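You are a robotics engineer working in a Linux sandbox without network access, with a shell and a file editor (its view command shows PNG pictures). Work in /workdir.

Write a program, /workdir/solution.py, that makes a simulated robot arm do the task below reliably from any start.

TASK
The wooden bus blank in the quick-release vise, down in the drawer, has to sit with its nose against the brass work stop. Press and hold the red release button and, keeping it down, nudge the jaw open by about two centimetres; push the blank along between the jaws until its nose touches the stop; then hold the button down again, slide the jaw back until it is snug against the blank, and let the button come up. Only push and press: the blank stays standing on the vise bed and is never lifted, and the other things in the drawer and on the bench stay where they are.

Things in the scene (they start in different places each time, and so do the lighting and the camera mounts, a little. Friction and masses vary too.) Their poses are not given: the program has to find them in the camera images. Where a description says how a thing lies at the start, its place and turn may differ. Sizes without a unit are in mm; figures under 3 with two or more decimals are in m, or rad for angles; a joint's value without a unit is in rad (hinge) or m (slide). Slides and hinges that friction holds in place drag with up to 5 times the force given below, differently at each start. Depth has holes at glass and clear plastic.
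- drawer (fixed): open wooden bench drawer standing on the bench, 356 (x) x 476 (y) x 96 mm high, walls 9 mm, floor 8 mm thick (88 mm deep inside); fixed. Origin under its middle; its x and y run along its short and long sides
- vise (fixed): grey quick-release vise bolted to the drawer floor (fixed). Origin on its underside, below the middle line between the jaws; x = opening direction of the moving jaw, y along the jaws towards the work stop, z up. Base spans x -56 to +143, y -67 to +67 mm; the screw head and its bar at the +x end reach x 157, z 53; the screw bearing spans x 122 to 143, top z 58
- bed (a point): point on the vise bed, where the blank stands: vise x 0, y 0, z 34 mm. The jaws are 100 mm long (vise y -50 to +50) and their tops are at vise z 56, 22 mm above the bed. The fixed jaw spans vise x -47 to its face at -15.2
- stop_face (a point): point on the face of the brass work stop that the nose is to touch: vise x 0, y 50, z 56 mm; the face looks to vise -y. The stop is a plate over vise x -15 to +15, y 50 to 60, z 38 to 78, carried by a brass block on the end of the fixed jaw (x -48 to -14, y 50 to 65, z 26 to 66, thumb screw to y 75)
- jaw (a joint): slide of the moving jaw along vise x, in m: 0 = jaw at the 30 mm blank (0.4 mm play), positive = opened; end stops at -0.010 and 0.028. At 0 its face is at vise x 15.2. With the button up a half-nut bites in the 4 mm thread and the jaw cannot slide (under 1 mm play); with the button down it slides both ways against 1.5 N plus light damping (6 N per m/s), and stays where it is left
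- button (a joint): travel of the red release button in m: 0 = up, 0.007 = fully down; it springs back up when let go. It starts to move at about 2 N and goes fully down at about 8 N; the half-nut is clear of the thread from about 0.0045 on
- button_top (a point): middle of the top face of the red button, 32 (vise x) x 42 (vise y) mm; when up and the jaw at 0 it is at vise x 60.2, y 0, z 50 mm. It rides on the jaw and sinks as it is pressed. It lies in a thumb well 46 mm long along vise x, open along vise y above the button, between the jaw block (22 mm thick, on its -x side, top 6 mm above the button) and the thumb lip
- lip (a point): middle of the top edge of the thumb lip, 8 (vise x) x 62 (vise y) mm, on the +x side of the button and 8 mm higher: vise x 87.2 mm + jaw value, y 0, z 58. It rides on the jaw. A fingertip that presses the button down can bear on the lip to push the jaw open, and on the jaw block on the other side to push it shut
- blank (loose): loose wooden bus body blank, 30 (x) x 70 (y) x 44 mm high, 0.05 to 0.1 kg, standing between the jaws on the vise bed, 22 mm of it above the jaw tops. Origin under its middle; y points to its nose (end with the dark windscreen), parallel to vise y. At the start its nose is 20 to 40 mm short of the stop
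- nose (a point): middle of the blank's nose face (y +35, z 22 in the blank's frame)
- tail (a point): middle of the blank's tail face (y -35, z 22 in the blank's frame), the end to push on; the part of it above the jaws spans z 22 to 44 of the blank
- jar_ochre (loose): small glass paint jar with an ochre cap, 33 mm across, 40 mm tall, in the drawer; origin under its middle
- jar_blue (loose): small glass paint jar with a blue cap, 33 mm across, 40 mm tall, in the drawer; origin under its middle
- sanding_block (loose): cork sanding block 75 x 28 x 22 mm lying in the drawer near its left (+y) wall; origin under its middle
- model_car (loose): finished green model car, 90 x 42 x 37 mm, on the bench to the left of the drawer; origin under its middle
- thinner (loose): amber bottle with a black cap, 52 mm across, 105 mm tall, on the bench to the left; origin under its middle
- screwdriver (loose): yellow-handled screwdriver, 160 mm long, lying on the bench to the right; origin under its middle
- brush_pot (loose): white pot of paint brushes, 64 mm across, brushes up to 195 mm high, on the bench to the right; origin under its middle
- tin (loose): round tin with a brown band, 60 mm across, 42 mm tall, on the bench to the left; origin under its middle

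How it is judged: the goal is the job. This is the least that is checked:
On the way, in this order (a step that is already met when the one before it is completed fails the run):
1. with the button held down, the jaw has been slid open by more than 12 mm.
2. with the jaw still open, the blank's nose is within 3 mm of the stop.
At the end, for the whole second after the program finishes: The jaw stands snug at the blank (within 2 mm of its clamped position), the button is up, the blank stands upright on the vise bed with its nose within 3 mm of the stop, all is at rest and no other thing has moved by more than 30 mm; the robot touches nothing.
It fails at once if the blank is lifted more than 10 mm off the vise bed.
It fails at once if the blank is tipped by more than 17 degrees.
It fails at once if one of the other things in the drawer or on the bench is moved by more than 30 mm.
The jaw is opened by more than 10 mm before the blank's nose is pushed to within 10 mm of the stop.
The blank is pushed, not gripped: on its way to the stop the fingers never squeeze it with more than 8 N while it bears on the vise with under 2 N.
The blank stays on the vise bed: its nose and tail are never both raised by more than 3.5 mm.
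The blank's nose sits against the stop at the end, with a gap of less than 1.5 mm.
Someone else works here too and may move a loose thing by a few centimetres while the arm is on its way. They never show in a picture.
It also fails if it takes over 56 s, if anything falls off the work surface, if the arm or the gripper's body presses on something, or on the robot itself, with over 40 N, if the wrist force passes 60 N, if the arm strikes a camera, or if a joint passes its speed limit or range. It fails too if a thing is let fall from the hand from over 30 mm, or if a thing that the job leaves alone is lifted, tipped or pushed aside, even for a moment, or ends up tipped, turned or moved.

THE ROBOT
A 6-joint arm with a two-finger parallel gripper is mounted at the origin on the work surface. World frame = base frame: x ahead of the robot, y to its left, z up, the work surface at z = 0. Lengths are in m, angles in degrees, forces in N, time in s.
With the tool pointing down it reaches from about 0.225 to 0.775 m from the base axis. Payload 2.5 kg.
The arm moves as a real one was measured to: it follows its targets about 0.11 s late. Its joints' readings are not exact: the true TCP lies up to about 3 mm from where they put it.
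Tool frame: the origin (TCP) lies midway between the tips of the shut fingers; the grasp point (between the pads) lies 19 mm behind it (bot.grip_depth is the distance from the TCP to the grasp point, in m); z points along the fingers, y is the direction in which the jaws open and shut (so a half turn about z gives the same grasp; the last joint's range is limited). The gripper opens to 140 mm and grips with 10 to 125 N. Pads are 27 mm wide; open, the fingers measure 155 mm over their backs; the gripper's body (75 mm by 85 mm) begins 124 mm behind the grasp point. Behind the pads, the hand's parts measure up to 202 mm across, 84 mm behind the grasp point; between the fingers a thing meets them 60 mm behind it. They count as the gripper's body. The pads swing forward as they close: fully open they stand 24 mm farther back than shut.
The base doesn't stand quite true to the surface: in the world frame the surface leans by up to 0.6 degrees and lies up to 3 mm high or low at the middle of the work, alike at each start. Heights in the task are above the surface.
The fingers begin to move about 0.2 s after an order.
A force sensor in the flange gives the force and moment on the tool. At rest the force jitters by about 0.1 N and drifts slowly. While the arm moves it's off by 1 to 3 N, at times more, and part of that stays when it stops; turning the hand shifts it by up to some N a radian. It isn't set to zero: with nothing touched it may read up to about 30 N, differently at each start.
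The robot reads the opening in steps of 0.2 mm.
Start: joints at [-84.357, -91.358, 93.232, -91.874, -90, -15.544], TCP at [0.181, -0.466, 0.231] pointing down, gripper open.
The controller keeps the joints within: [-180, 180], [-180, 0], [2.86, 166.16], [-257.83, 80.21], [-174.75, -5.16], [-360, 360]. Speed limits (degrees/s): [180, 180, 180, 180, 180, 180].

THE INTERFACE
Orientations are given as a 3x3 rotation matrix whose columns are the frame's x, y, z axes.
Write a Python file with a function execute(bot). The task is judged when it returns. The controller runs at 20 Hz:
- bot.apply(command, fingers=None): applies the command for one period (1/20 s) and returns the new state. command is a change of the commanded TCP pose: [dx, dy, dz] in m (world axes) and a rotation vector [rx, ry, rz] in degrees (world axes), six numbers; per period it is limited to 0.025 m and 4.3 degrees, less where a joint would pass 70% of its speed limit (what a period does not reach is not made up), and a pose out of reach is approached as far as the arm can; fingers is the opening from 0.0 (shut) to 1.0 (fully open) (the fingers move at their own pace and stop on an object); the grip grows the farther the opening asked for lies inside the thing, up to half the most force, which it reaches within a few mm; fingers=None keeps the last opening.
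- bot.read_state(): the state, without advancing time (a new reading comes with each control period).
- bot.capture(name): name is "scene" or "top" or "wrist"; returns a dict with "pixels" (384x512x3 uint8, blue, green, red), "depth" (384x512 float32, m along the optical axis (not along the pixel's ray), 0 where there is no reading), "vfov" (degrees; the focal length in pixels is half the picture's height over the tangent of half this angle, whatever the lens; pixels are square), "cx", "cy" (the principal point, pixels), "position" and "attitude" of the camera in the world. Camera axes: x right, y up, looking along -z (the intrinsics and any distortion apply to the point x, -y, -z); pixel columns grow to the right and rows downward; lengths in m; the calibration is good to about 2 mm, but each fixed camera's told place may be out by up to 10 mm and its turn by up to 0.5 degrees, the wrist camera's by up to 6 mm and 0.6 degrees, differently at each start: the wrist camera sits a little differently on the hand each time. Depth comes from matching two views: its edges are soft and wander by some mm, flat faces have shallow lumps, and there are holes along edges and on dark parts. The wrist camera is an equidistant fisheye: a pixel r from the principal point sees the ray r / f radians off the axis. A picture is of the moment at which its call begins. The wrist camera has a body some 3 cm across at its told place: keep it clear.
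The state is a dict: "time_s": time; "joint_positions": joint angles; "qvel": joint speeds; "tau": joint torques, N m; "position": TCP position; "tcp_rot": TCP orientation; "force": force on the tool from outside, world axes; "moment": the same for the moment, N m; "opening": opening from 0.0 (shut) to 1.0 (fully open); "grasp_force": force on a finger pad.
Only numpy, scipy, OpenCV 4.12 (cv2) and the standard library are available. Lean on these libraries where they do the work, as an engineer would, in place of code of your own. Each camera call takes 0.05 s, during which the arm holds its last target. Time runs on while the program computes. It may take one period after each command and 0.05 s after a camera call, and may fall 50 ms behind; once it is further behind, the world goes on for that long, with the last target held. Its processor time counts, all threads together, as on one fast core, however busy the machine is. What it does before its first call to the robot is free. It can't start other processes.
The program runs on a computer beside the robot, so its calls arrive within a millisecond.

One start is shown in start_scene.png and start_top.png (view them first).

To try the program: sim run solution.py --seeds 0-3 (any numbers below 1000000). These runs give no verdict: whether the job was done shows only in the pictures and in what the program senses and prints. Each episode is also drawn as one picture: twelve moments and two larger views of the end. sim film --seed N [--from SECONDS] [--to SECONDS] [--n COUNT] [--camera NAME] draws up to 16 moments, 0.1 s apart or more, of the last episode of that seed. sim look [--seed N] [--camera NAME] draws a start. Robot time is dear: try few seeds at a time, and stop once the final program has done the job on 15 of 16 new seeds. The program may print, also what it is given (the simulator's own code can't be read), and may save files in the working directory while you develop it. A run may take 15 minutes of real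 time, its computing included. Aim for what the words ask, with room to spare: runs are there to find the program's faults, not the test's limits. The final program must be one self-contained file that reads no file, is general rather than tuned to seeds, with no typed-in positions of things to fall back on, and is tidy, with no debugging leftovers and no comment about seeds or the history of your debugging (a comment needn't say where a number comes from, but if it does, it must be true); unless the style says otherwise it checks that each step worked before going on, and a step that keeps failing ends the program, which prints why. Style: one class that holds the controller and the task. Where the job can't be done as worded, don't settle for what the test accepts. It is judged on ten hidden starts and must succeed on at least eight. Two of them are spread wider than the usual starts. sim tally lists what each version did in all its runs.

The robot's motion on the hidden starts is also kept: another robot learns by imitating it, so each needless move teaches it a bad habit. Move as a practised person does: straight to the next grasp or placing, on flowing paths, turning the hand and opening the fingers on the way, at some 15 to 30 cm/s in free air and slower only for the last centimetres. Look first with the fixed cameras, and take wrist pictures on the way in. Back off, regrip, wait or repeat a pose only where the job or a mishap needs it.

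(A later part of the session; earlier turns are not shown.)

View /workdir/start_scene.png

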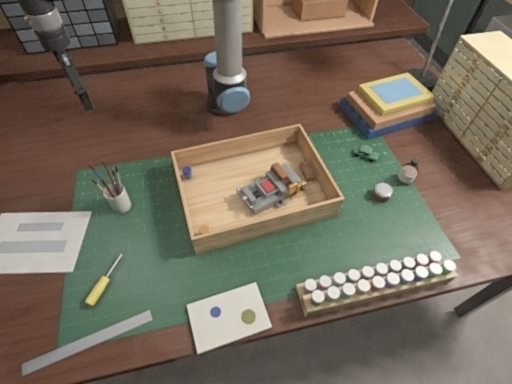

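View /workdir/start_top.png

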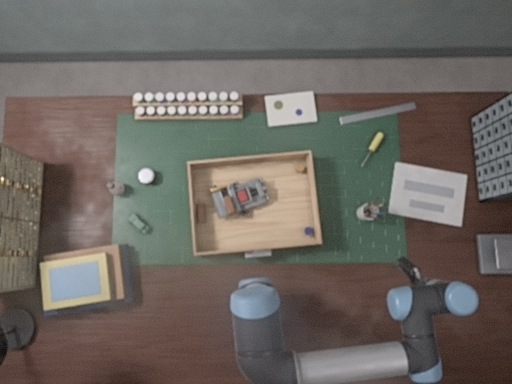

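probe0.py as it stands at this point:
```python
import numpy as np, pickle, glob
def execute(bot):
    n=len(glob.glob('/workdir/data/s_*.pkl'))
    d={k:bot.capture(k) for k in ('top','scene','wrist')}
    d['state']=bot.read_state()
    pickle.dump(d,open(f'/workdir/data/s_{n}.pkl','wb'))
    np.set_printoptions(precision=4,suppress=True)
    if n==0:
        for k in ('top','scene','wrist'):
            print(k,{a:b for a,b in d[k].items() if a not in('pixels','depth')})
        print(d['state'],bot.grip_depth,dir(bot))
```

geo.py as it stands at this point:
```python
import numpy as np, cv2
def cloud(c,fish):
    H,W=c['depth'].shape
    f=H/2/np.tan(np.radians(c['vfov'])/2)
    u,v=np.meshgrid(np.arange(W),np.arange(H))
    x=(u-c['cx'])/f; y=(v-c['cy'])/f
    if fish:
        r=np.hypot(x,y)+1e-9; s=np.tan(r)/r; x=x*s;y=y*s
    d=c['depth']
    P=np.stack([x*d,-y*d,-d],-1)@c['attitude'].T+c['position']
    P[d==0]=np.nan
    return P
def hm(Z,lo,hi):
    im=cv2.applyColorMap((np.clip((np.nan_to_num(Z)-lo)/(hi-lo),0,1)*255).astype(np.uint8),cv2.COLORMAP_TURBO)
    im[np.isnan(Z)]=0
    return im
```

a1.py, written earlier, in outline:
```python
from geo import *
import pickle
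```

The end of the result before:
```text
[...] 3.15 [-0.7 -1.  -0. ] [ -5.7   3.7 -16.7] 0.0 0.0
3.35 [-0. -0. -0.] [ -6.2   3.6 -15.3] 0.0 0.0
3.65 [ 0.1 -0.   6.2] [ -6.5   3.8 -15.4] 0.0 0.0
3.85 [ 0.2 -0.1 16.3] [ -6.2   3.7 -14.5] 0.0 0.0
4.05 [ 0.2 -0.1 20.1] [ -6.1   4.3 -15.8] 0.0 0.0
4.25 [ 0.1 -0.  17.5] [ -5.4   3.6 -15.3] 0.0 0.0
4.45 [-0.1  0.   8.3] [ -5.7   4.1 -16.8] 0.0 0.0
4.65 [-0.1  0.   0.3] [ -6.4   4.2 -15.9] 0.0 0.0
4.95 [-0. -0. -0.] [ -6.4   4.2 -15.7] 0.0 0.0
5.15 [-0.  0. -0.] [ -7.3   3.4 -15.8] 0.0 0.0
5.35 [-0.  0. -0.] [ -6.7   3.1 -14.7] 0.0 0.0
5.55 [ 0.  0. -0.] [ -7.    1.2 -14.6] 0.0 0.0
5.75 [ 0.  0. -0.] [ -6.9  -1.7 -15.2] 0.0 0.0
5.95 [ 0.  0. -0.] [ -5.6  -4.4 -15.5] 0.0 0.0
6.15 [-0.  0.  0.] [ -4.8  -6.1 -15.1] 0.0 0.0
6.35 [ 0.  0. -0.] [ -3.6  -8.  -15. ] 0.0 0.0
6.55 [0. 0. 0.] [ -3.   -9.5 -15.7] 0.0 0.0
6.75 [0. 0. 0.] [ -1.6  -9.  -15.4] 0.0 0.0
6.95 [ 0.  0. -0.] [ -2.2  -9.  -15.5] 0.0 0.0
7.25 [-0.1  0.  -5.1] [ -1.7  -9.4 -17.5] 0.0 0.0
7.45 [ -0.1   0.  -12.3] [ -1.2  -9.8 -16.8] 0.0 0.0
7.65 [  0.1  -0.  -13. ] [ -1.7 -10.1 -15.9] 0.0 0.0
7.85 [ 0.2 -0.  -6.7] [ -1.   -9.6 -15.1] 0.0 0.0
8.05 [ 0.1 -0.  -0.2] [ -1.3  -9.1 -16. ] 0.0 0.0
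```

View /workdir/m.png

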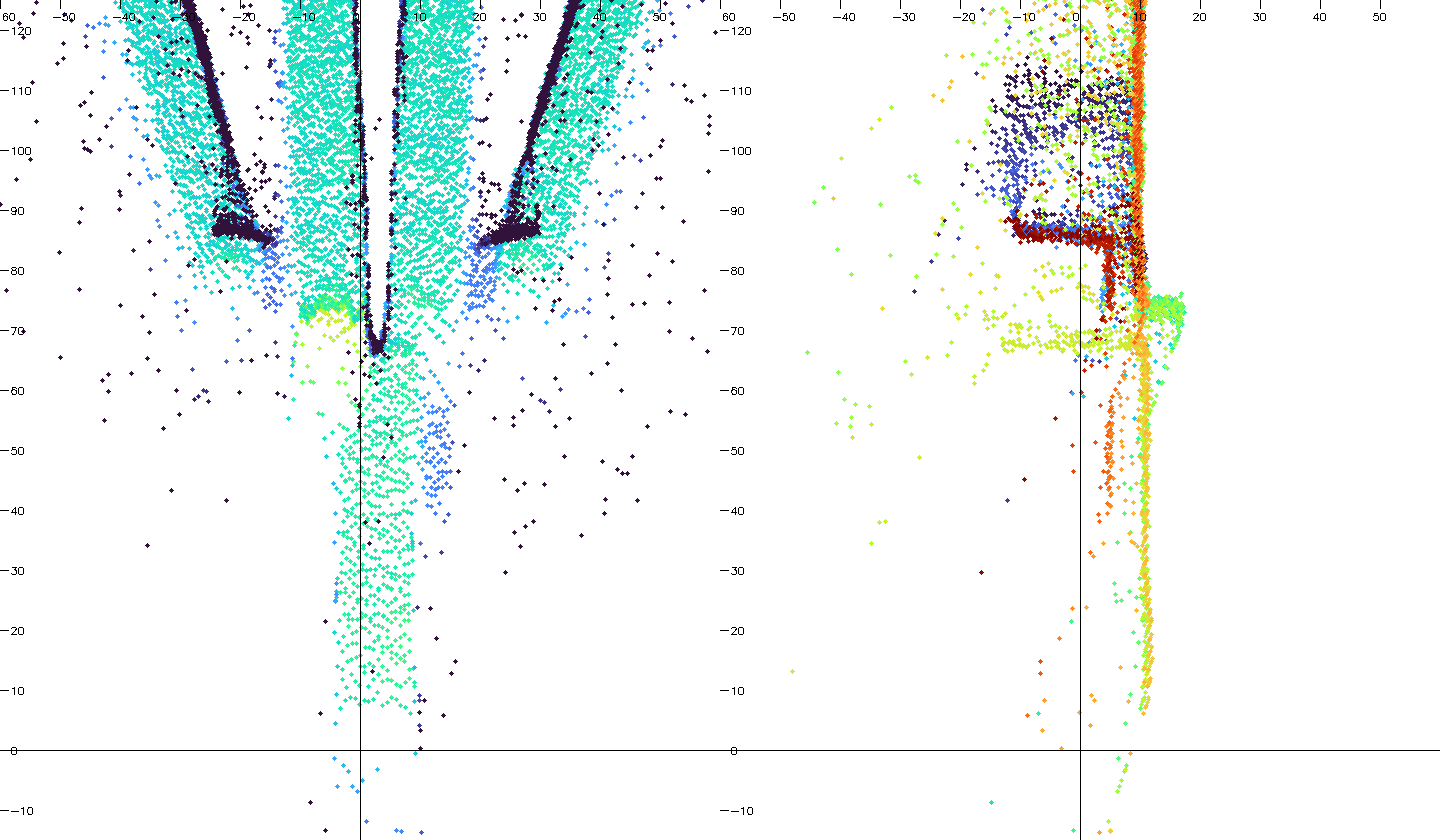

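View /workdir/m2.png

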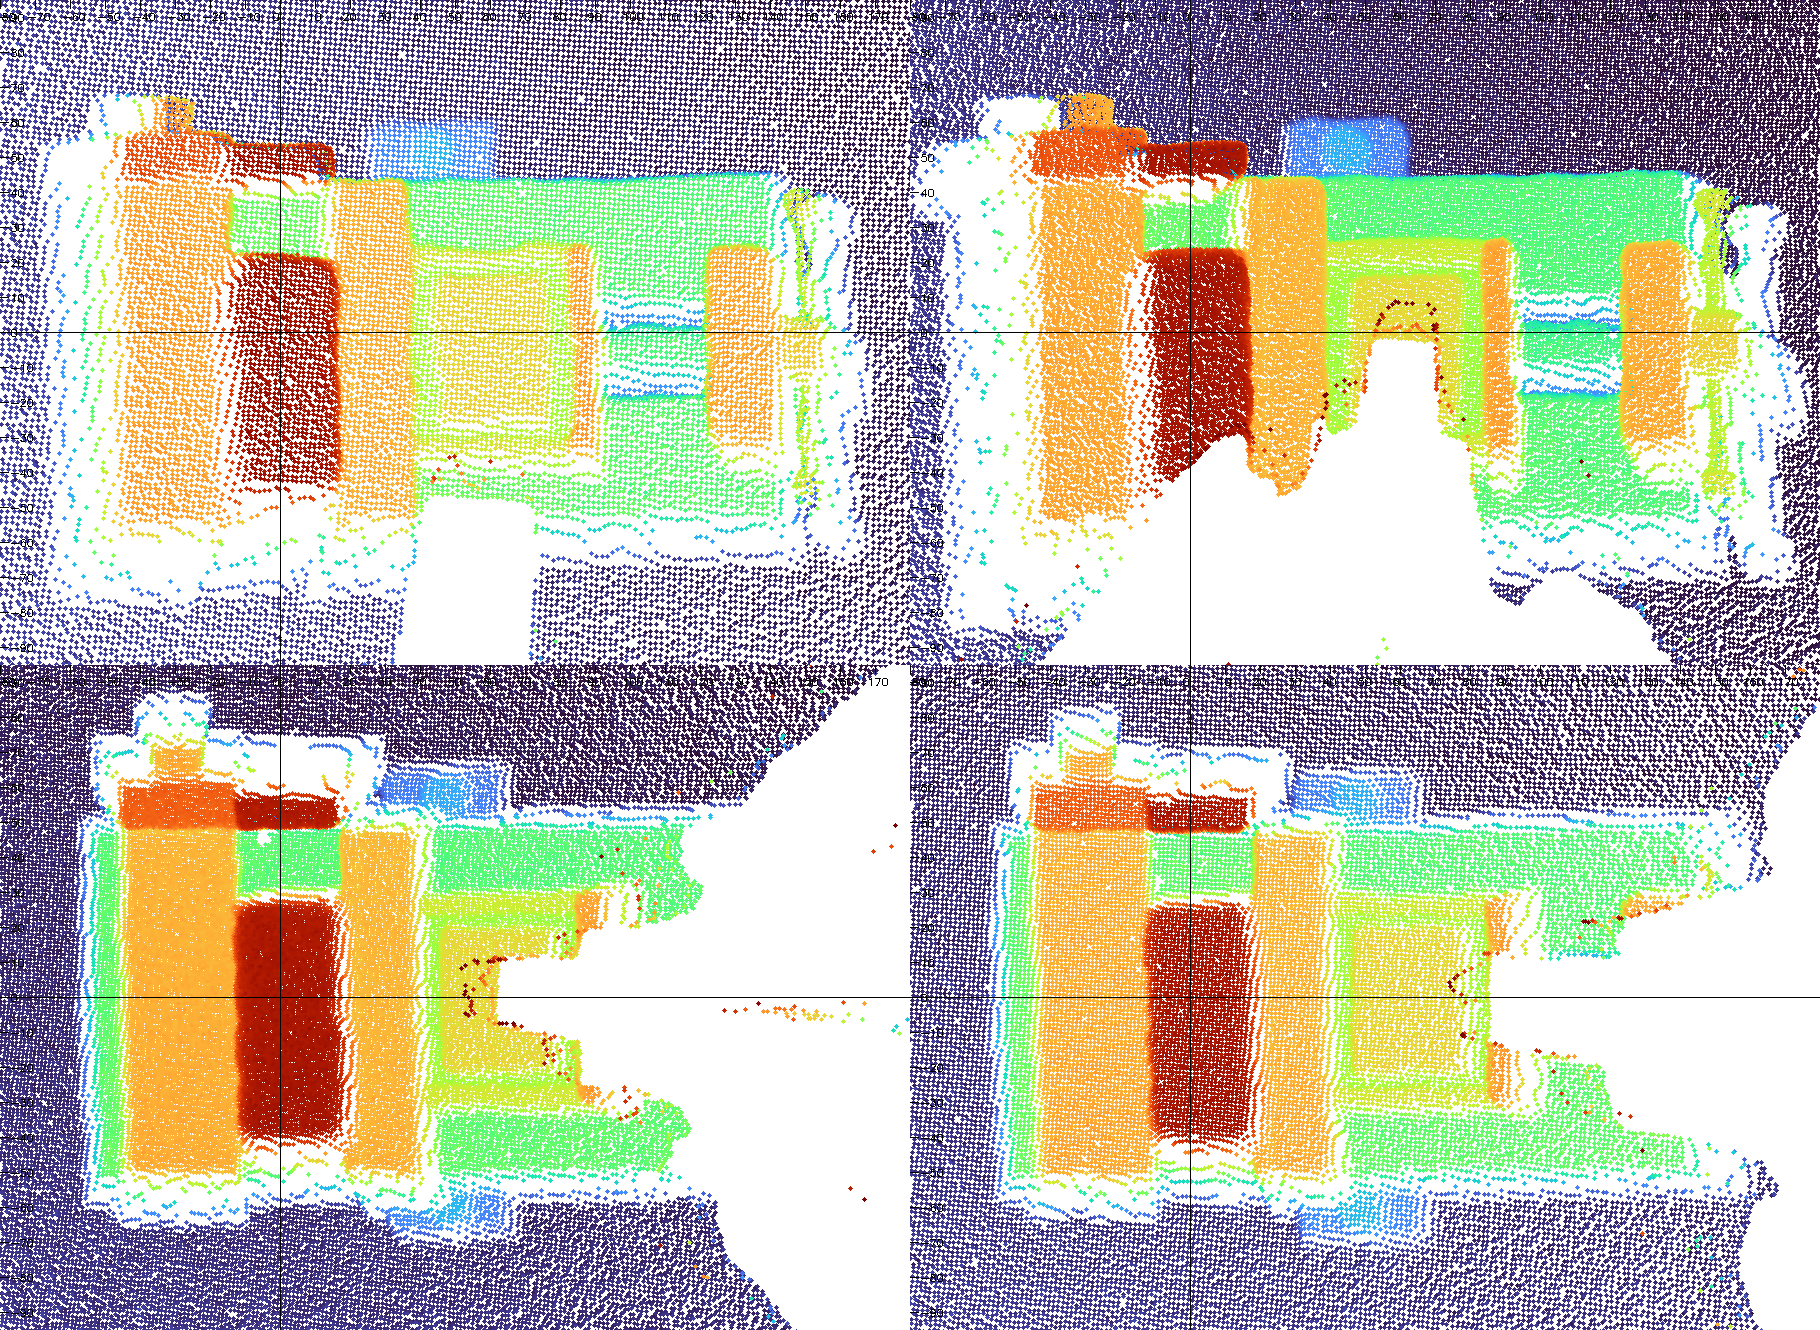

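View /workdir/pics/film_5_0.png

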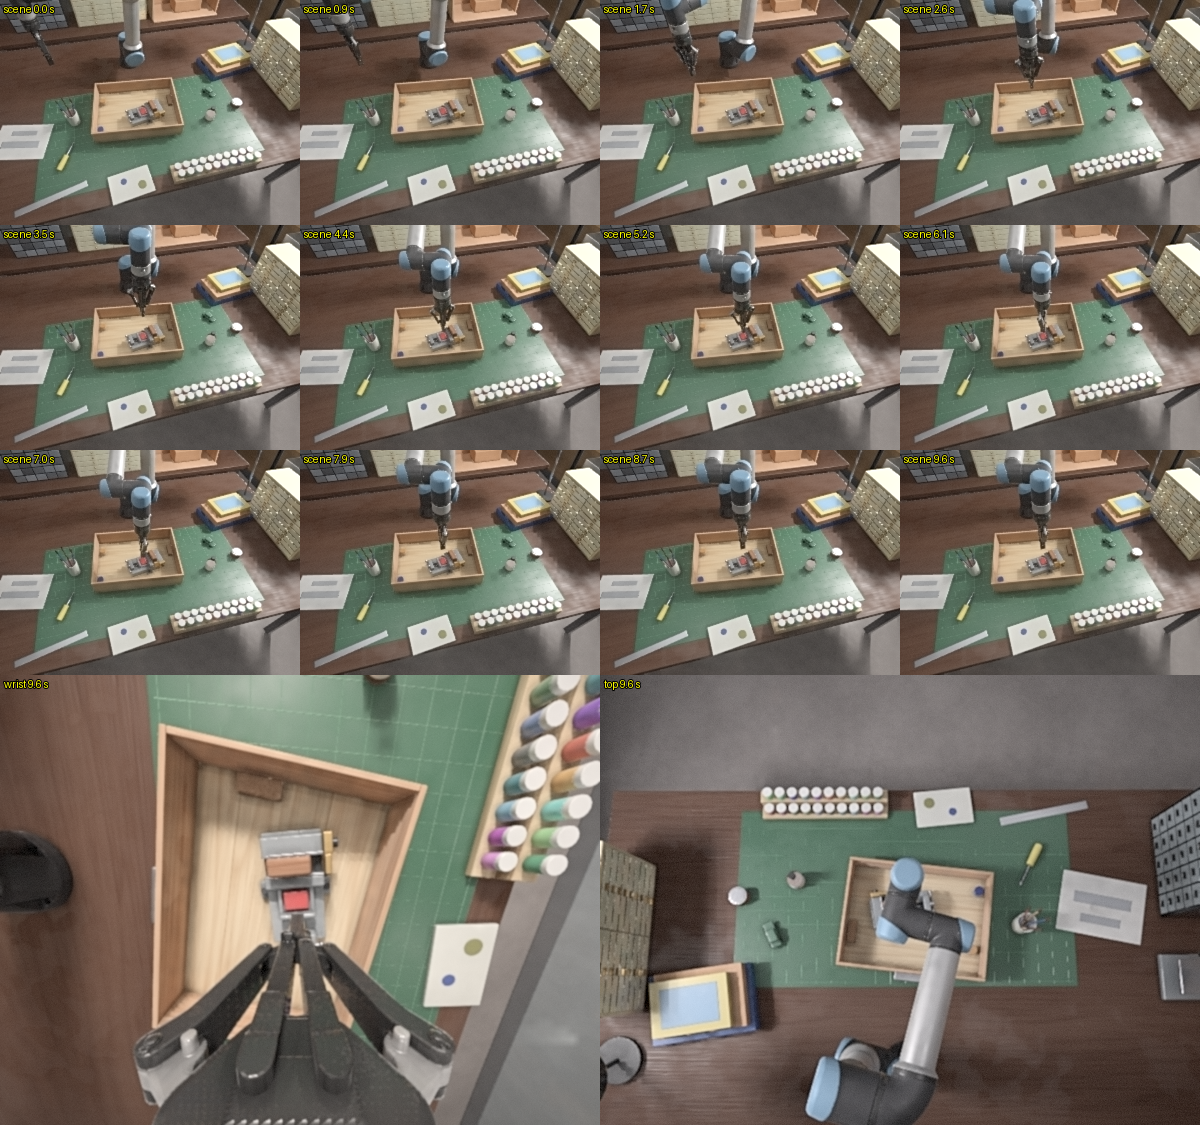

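```bash
cd /workdir; cat > probe0.py <<'E'
import numpy as np, pickle
def execute(bot):
    d={k:bot.capture(k) for k in ('top','scene')}
    pickle.dump(d,open('/workdir/data/s_%d.pkl'%(d['top']['position'][0]*1e7),'wb'))
E
rm data/s_0.pkl; sim run probe0.py --seeds 0-19 | tail -1; ls data | wc -l
cat > per.py <<'E'
import cv2
import numpy as np
from scipy.optimize import least_squares
from scipy.spatial.transform import Rotation
MM=1e-3
FIXED = MM*np.array([
    [-300, 400, -300, 300, -20, 0],
    [-56, 143, -50, 50, -20, 34],
    [-47, -15.2, -50, 50, 0, 56],
    [-15, 15, 50, 60, 38, 78],
    [-48, -14, 50, 65, 26, 66],
    [122, 143, -29, 29, 0, 58]])
SLIDING = MM*np.array([
    [15.2, 37.2, -50, 50, 0, 56],
    [15.2, 91.2, -31, 31, 0, 44],
    [44.2, 76.2, -21, 21, 0, 50],
    [83.2, 91.2, -31, 31, 0, 58]])
BLANK = MM*np.array([[-15,15,-35,35,0,78]])
def boxes(jaw,by):
    return np.vstack([FIXED,SLIDING+jaw*np.array([1,1,0,0,0,0]),BLANK+by*np.array([0,0,1,1,0,0])])
def sdf(p,B):
    c=(B[:,::2]+B[:,1::2])/2;h=(B[:,1::2]-B[:,::2])/2
    qx,qy,qz=(np.abs(p[:,k]-c[:,k,None])-h[:,k,None] for k in range(3))
    out=np.sqrt(np.maximum(qx,0)**2+np.maximum(qy,0)**2+np.maximum(qz,0)**2)
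    return (out+np.minimum(np.maximum(np.maximum(qx,qy),qz),0)).min(0)
def Rz(a):
    c,s=np.cos(a),np.sin(a);return np.array([[c,-s,0],[s,c,0],[0,0,1]])
E
cat > a2.py <<'E'
from geo import *
from per import *
import pickle,time
from a1 import ortho
d=pickle.load(open('data/h0.pkl','rb'))
ims=[]
for k in range(4):
    s,w,_=d['shots'][k]
    P=cloud(w,1)
    D=w['depth'];K=np.ones((3,3),np.uint8)
    spread=cv2.dilate(D,K)-cv2.erode(D,K)
    yaw=np.radians(-84);o=np.array([.5145,-.003,.008])-Rz(yaw)@[.06,0,0]
    for thr in (.004,.008,.015,1):
        Q=(P-o)@Rz(yaw)
        m=(spread<thr)&(Q[...,0]>-.07)&(Q[...,0]<.09)&(abs(Q[...,1])<.08)&(Q[...,2]<.085)&(Q[...,2]>.025)
        pts=P[m][::4]
        def res(x):
            return sdf((pts-x[:3])@Rotation.from_euler('xyz',[x[6],x[7],x[3]]).as_matrix(),boxes(x[4],x[5]))
        t=time.time()
        r=least_squares(res,[*o,yaw,0,-.01,0,0],loss='cauchy',f_scale=.001,x_scale=[1,1,1,20,1,1,20,20],max_nfev=30)
        print(k,thr,len(pts),r.nfev,round(time.time()-t,3),np.round(r.x[[0,1,2,4,5]]*1000,1),np.round(np.degrees(r.x[[3,6,7]]),2),np.mean(abs(r.fun)<.0015).round(2))
    x=r.x
    Q=((P-x[:3])@Rotation.from_euler('xyz',[x[6],x[7],x[3]]).as_matrix())[spread<.008]
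    Q=Q[(abs(Q[:,0]-.05)<.13)&(abs(Q[:,1])<.1)&(Q[:,2]<.09)];Q=Q[np.argsort(Q[:,2])]
    ims.append(ortho(Q*1000,hm(sdf(Q,boxes(x[4],x[5]))[:,None],-.004,.004)[:,0],-80,180,-95,95,3.5))
cv2.imwrite('m2.png',np.vstack([np.hstack(ims[:2]),np.hstack(ims[2:])]))
E
python3 a2.py
```

View /workdir/m2.png

```text
20 run
21
0 0.004 1073 19 0.137 [501.4  57.8  11.3  -0.6  -8.9] [-81.34  -0.27   0.84] 0.88
0 0.008 1354 16 0.142 [ 4.995e+02  5.690e+01  1.130e+01 -4.000e-01 -9.700e+00] [-80.86  -0.24   0.88] 0.84
0 0.015 1592 20 0.227 [498.8  55.3  11.2  -0.7  -7.6] [-81.24  -0.21   0.91] 0.83
0 1 1884 14 0.169 [498.   55.5  11.2   0.   -6.6] [-80.5   -0.23   0.91] 0.82
1 0.004 2172 13 0.158 [ 5.015e+02  5.690e+01  1.050e+01 -4.000e-01 -1.020e+01] [-81.33  -0.24   0.93] 0.88
1 0.008 2589 15 0.225 [ 5.009e+02  5.570e+01  1.040e+01 -2.000e-01 -8.700e+00] [-81.52  -0.18   0.96] 0.87
1 0.015 2941 17 0.261 [ 4.99e+02  5.48e+01  1.04e+01 -2.00e-01 -6.30e+00] [-80.33  -0.13   0.97] 0.87
1 1 3310 12 0.207 [ 4.989e+02  5.480e+01  1.040e+01  1.000e-01 -6.000e+00] [-80.21  -0.15   0.98] 0.84
2 0.004 2894 25 0.372 [505.   55.9   9.8   0.7 -11.6] [-80.6   -0.65   0.28] 0.9
2 0.008 3319 21 0.356 [ 5.039e+02  5.480e+01  9.800e+00  5.000e-01 -9.700e+00] [-80.72  -0.68   0.28] 0.87
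2 0.015 3654 18 0.35 [503.9  52.7   9.8  -1.3  -8.5] [-80.8   -0.58   0.3 ] 0.88
2 1 4156 15 0.303 [504.   53.2   9.8  -0.9  -7.4] [-80.7   -0.61   0.26] 0.85
3 0.004 1775 15 0.145 [504.3  56.   10.4  -1.2 -12. ] [-81.04  -0.68   0.29] 0.9
3 0.008 2109 17 0.19 [503.9  55.5  10.3   1.3 -10.9] [-80.09  -0.65   0.36] 0.88
3 0.015 2385 23 0.285 [503.2  52.1  10.3  -1.7  -9.9] [-80.61  -0.68   0.36] 0.87
3 1 2761 14 0.135 [503.   52.5  10.3  -1.4  -6.8] [-80.3   -0.6    0.33] 0.85
```

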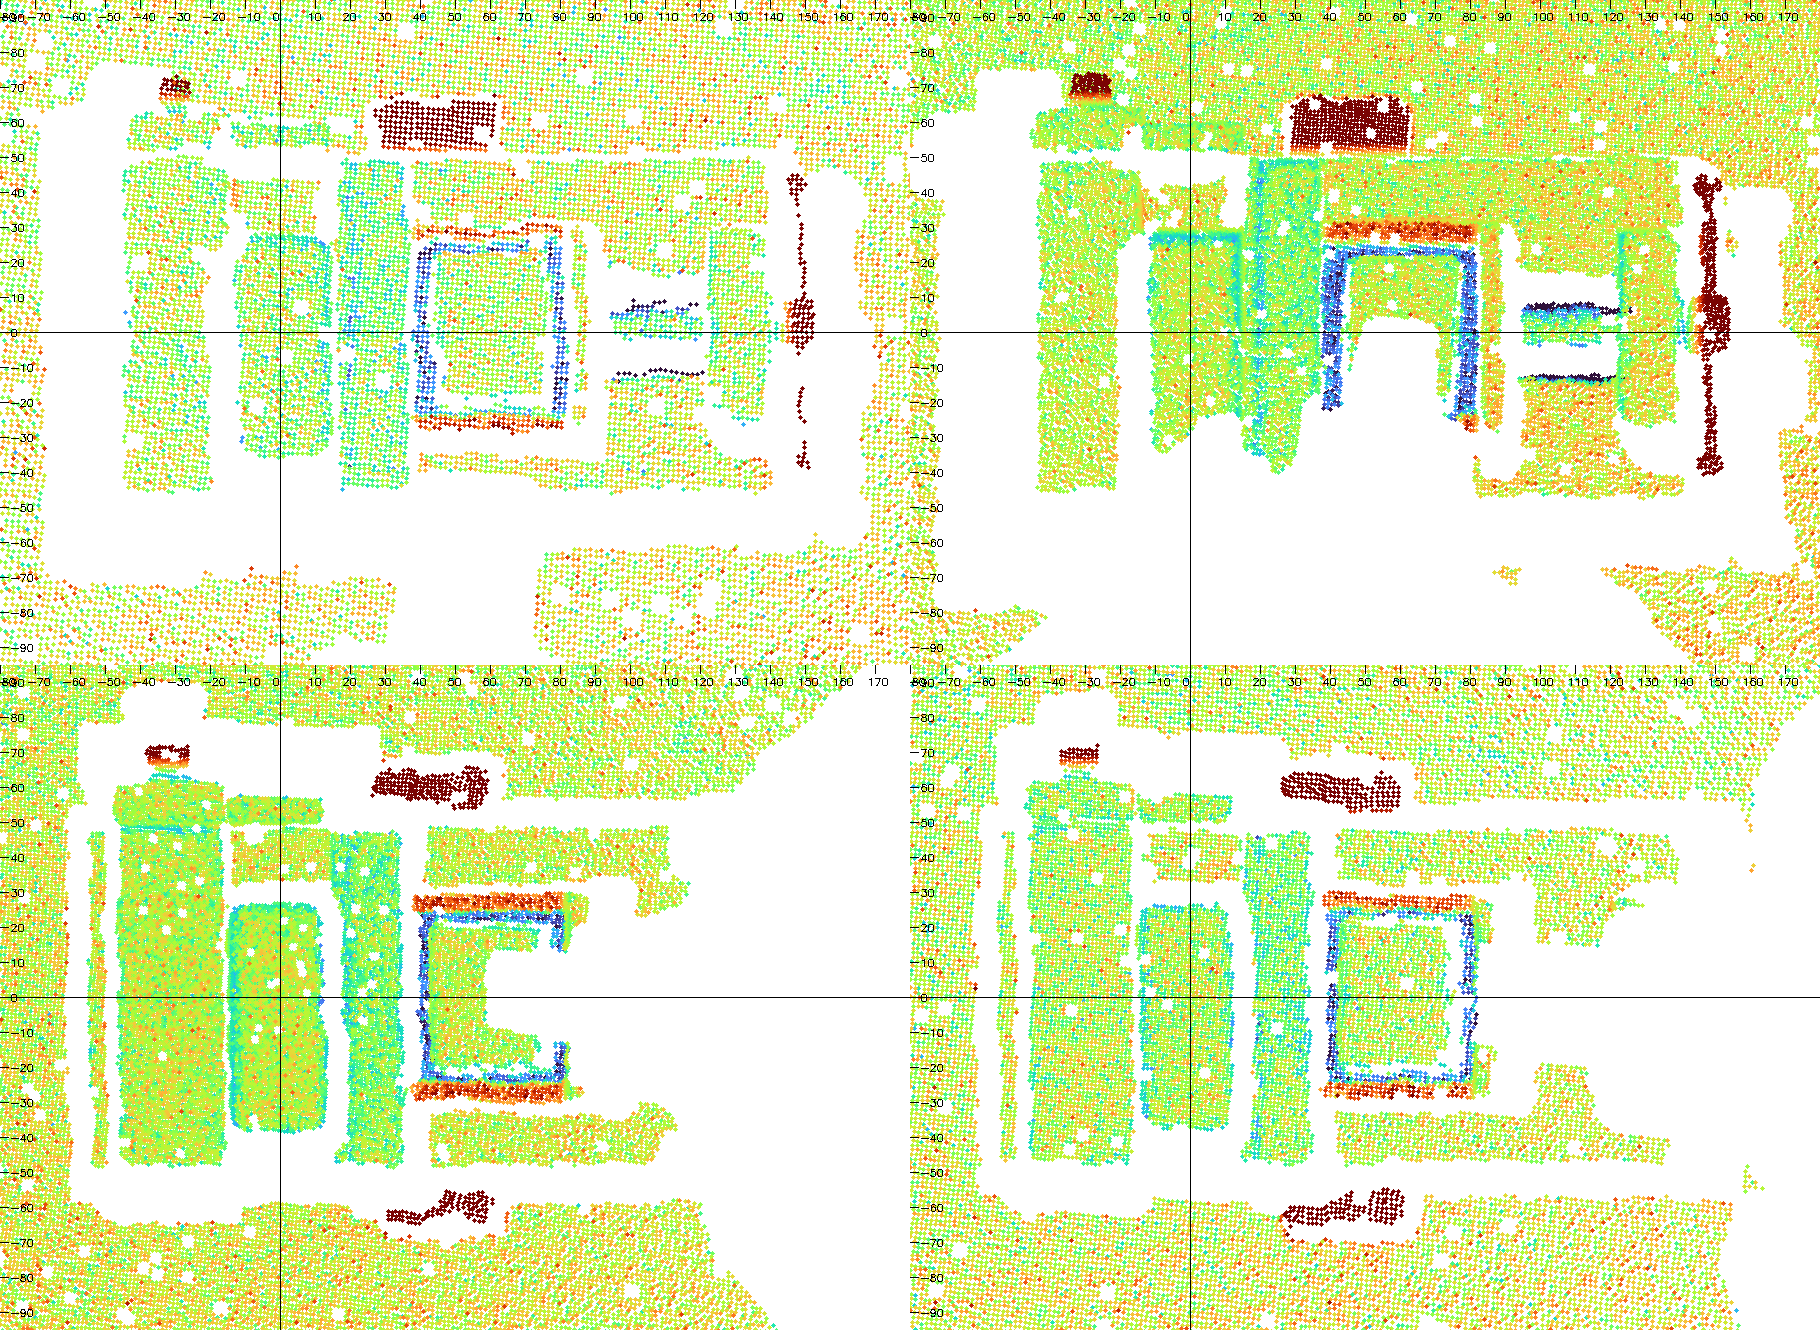

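```bash
cd /workdir; cat > solution.py <<'E'
"""Set the bus blank against the work stop of the quick-release vise.

The shut fingertips serve as one flat post. They point down all the time, with their wide
side along vise x and the wrist camera on the side of the jaws, where it sees the whole job.
Lengths are in m. Places are in the vise frame unless a name or a comment says world.
"""
from collections import deque, namedtuple

import cv2
import numpy as np
from scipy.interpolate import CubicHermiteSpline, CubicSpline
from scipy.optimize import least_squares
from scipy.spatial.transform import Rotation

MM = 1e-3
PERIOD = 0.05
X, Y, Z = np.eye(3)

JAW_TOP = 56 * MM
JAW_BACK = 37.2 * MM
BUTTON = np.array([60.2, 0, 50]) * MM
BUTTON_TRAVEL = 7 * MM
STOP_Y = 50 * MM
BLANK_TOP = 78 * MM
BLANK_LENGTH = 70 * MM
POST_HALF_X = 13.5 * MM
POST_HALF_Y = 7.5 * MM

# The shut vise from above, as blocks of rising height: x from, x to, y from, y to, top.
VISE_BLOCKS = MM * np.array([
    [-56, 143, -50, 50, 34],
    [37, 91, -31, 31, 48],
    [-47, 37, -50, 50, 56],
    [83, 91, -31, 31, 58],
    [122, 143, -29, 29, 58],
    [-48, -14, 50, 65, 66],
    [-15, 15, 50, 60, 78],
    [-15, 15, -45, 15, 78]])

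# A top edge: the axis across it, its outward sign, its place on that axis, its extent
# along the other axis, and its height.
Edge = namedtuple("Edge", "axis sign at start end top")
FIXED_EDGES = [
    Edge(0, -1, -47 * MM, -44 * MM, 44 * MM, JAW_TOP),
    Edge(1, -1, -50 * MM, -43 * MM, -22 * MM, JAW_TOP),
    Edge(1, +1, 60 * MM, -10 * MM, 10 * MM, BLANK_TOP),
    Edge(1, -1, -50 * MM, 72 * MM, 110 * MM, 34 * MM),
    Edge(1, +1, 50 * MM, 72 * MM, 110 * MM, 34 * MM)]
JAW_EDGES = [
    Edge(0, +1, JAW_BACK, -46 * MM, -36 * MM, JAW_TOP),
    Edge(0, +1, JAW_BACK, 36 * MM, 46 * MM, JAW_TOP)]
TAIL_EDGE = Edge(1, -1, STOP_Y - BLANK_LENGTH, -9 * MM, 9 * MM, BLANK_TOP)


def turn(yaw):
    return Rotation.from_euler("z", yaw).as_matrix()


class Picture:
    def __init__(self, shot, fisheye):
        self.depth = shot["depth"]
        self.pixels = shot["pixels"]
        self.fisheye = fisheye
        self.position = np.array(shot["position"], float)
        self.axes = np.array(shot["attitude"], float) * [1, -1, -1]
        self.centre = np.array([shot["cx"], shot["cy"]])
        self.focal = self.depth.shape[0] / 2 / np.tan(np.radians(shot["vfov"]) / 2)

    def points(self, mask):
        rows, cols = np.nonzero(mask & (self.depth > 0))
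        xy = (np.c_[cols, rows] - self.centre) / self.focal
        if self.fisheye:
            angle = np.linalg.norm(xy, axis=1, keepdims=True) + 1e-9
            xy *= np.tan(angle) / angle
        rays = np.c_[xy, np.ones(len(xy))]
        return (rays * self.depth[rows, cols, None]) @ self.axes.T + self.position

    def behind(self, places):
        """World points that the camera sees in the direction of the given world places."""
        local = (places - self.position) @ self.axes
        xy = local[..., :2] / local[..., 2:]
        if self.fisheye:
            radius = np.linalg.norm(xy, axis=-1, keepdims=True) + 1e-9
            xy = xy * np.arctan(radius) / radius
        where = (xy * self.focal + self.centre).astype(np.float32)
        seen = cv2.remap(np.where(self.depth > 0, self.depth, np.float32("nan")), where, None,
                         cv2.INTER_LINEAR, borderValue=np.nan)
        return self.position + (places - self.position) * (seen / local[..., 2])[..., None]

    def red_patches(self):
        blue, green, red = cv2.split(self.pixels.astype(np.float32))
        mask = (red > 1.55 * green) & (red > 1.4 * blue) & (green < 1.2 * blue + 4) & (red > 50)
        count, labels, stats, _ = cv2.connectedComponentsWithStats(mask.astype(np.uint8))
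        for label in 1 + np.argsort(-stats[1:, cv2.CC_STAT_AREA])[:12]:
            if stats[label, cv2.CC_STAT_AREA] < 20:
                break
            yield self.points(labels == label)
E
cat > a3.py <<'E'
from solution import *
import pickle,glob,time
ims=[]
for f in sorted(glob.glob('data/s_*.pkl')):
    d=pickle.load(open(f,'rb'))
    out=[]
    for cam in ('top','scene'):
        t=time.time()
        pic=Picture(d[cam],False)
        gx,gy=np.meshgrid(np.arange(-70,160,6)*MM,np.arange(-72,73,6)*MM)
        top=np.zeros_like(gx)
        for x0,x1,y0,y1,z in VISE_BLOCKS: top[(gx>x0)&(gx<x1)&(gy>y0)&(gy<y1)]=z
        model=np.c_[gx.ravel(),gy.ravel(),top.ravel()]-BUTTON
        yaws=np.radians(np.arange(-180,180,2.))
        turned=model@Rotation.from_euler('z',yaws).as_matrix().transpose(0,2,1)
        res=[]
        for p in pic.red_patches():
            if len(p)<15: continue
            c=np.median(p,0)
            if not .03<c[2]<.09: continue
            pl=turned+c
            e=pic.behind(pl)[...,2]-pl[...,2]
            sc=np.nan_to_num(np.exp(-(e/.012)**2)).mean(1)
            k=sc.argmax()
            res.append((sc[k],np.degrees(yaws[k]),*c*1000,len(p),sc[abs((yaws-yaws[k]+np.pi)%(2*np.pi)-np.pi)>.6].max()))
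        res.sort(reverse=True)
        out.append((np.round(res,2).tolist(),round(time.time()-t,3)))
    print(out)
    ims.append(cv2.resize(d['top']['pixels'][130:270,170:370],None,fx=1.8,fy=1.8))
cv2.imwrite('m.png',np.vstack([np.hstack(ims[i*5:i*5+5]) for i in range(4)]))
E
python3 a3.py
```

View /workdir/m.png

```text
[([[0.61, -70.0, 535.98, 97.3, 45.48, 89.0, 0.42]], 0.161), ([[0.61, -74.0, 530.54, 105.95, 58.03, 117.0, 0.48]], 0.056)]
[([[0.67, -88.0, 519.08, 11.21, 47.25, 73.0, 0.46]], 0.052), ([[0.63, -92.0, 533.07, -5.04, 50.71, 128.0, 0.48]], 0.065)]
[([[0.67, -118.0, 555.0, 87.12, 47.92, 79.0, 0.47]], 0.048), ([[0.67, -122.0, 557.37, 85.03, 61.63, 107.0, 0.46]], 0.048)]
[([[0.63, -122.0, 471.92, 92.53, 52.85, 74.0, 0.45]], 0.05), ([[0.67, -124.0, 480.61, 83.53, 56.38, 117.0, 0.46], [0.04, 4.0, 411.35, -483.66, 89.01, 20.0, 0.03]], 0.09)]
[([[0.68, -68.0, 533.56, 10.12, 55.06, 80.0, 0.47]], 0.047), ([[0.58, -70.0, 547.73, 29.29, 48.04, 123.0, 0.44]], 0.047)]
[([[0.65, -108.0, 476.4, -30.18, 52.98, 59.0, 0.47]], 0.052), ([[0.65, -110.0, 479.78, -34.16, 48.9, 110.0, 0.46]], 0.049)]
[([[0.64, -126.0, 518.17, -15.48, 51.13, 90.0, 0.47]], 0.049), ([[0.66, -126.0, 521.17, -22.06, 55.68, 134.0, 0.47]], 0.036)]
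[([[0.69, -126.0, 519.45, 111.67, 64.79, 78.0, 0.49]], 0.034), ([[0.66, -126.0, 510.05, 115.38, 53.0, 109.0, 0.46]], 0.034)]
[([[0.65, -56.0, 535.49, 90.84, 53.81, 77.0, 0.49]], 0.034), ([[0.54, -58.0, 516.75, 95.0, 53.29, 102.0, 0.42]], 0.041)]
[([[0.68, -120.0, 494.04, 100.88, 49.5, 85.0, 0.48]], 0.036), ([[0.69, -122.0, 498.4, 90.78, 47.03, 66.0, 0.48]], 0.035)]
[([[0.67, -80.0, 515.41, -2.97, 61.93, 87.0, 0.46]], 0.034), ([[0.6, -86.0, 508.02, -1.04, 65.43, 102.0, 0.42]], 0.034)]
[([[0.64, -88.0, 496.31, 100.54, 43.39, 67.0, 0.47]], 0.034), ([[0.56, -92.0, 499.98, 99.38, 48.54, 98.0, 0.41]], 0.034)]
[([[0.67, -112.0, 482.11, -108.85, 53.51, 85.0, 0.48]], 0.034), ([[0.66, -114.0, 485.44, -102.2, 50.72, 118.0, 0.46]], 0.033)]
[([[0.64, -70.0, 518.61, -88.9, 54.1, 98.0, 0.43]], 0.035), ([[0.63, -72.0, 520.3, -91.86, 51.4, 116.0, 0.45]], 0.034)]
[([[0.69, -92.0, 545.21, 49.71, 57.45, 91.0, 0.48]], 0.05), ([[0.64, -96.0, 556.05, 52.79, 49.34, 114.0, 0.45]], 0.054)]
[([[0.67, -128.0, 464.33, 99.15, 62.95, 71.0, 0.49]], 0.05), ([[0.63, -132.0, 455.11, 93.54, 54.44, 106.0, 0.46]], 0.054)]
[([[0.69, -102.0, 446.91, 43.93, 59.18, 64.0, 0.48]], 0.052), ([[0.62, -102.0, 455.65, 47.57, 56.8, 82.0, 0.42]], 0.053)]
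[([[0.69, -92.0, 601.36, 63.4, 48.39, 64.0, 0.49]], 0.049), ([[0.64, -96.0, 589.61, 55.18, 56.78, 132.0, 0.48]], 0.053)]
[([[0.68, -84.0, 507.38, -7.92, 48.69, 69.0, 0.48]], 0.049), ([[0.64, -84.0, 527.92, -17.76, 56.66, 119.0, 0.49]], 0.051)]
[([[0.66, -72.0, 526.84, 27.22, 51.32, 60.0, 0.45]], 0.054), ([[0.6, -76.0, 535.5, 33.56, 55.58, 97.0, 0.46]], 0.049)]
```

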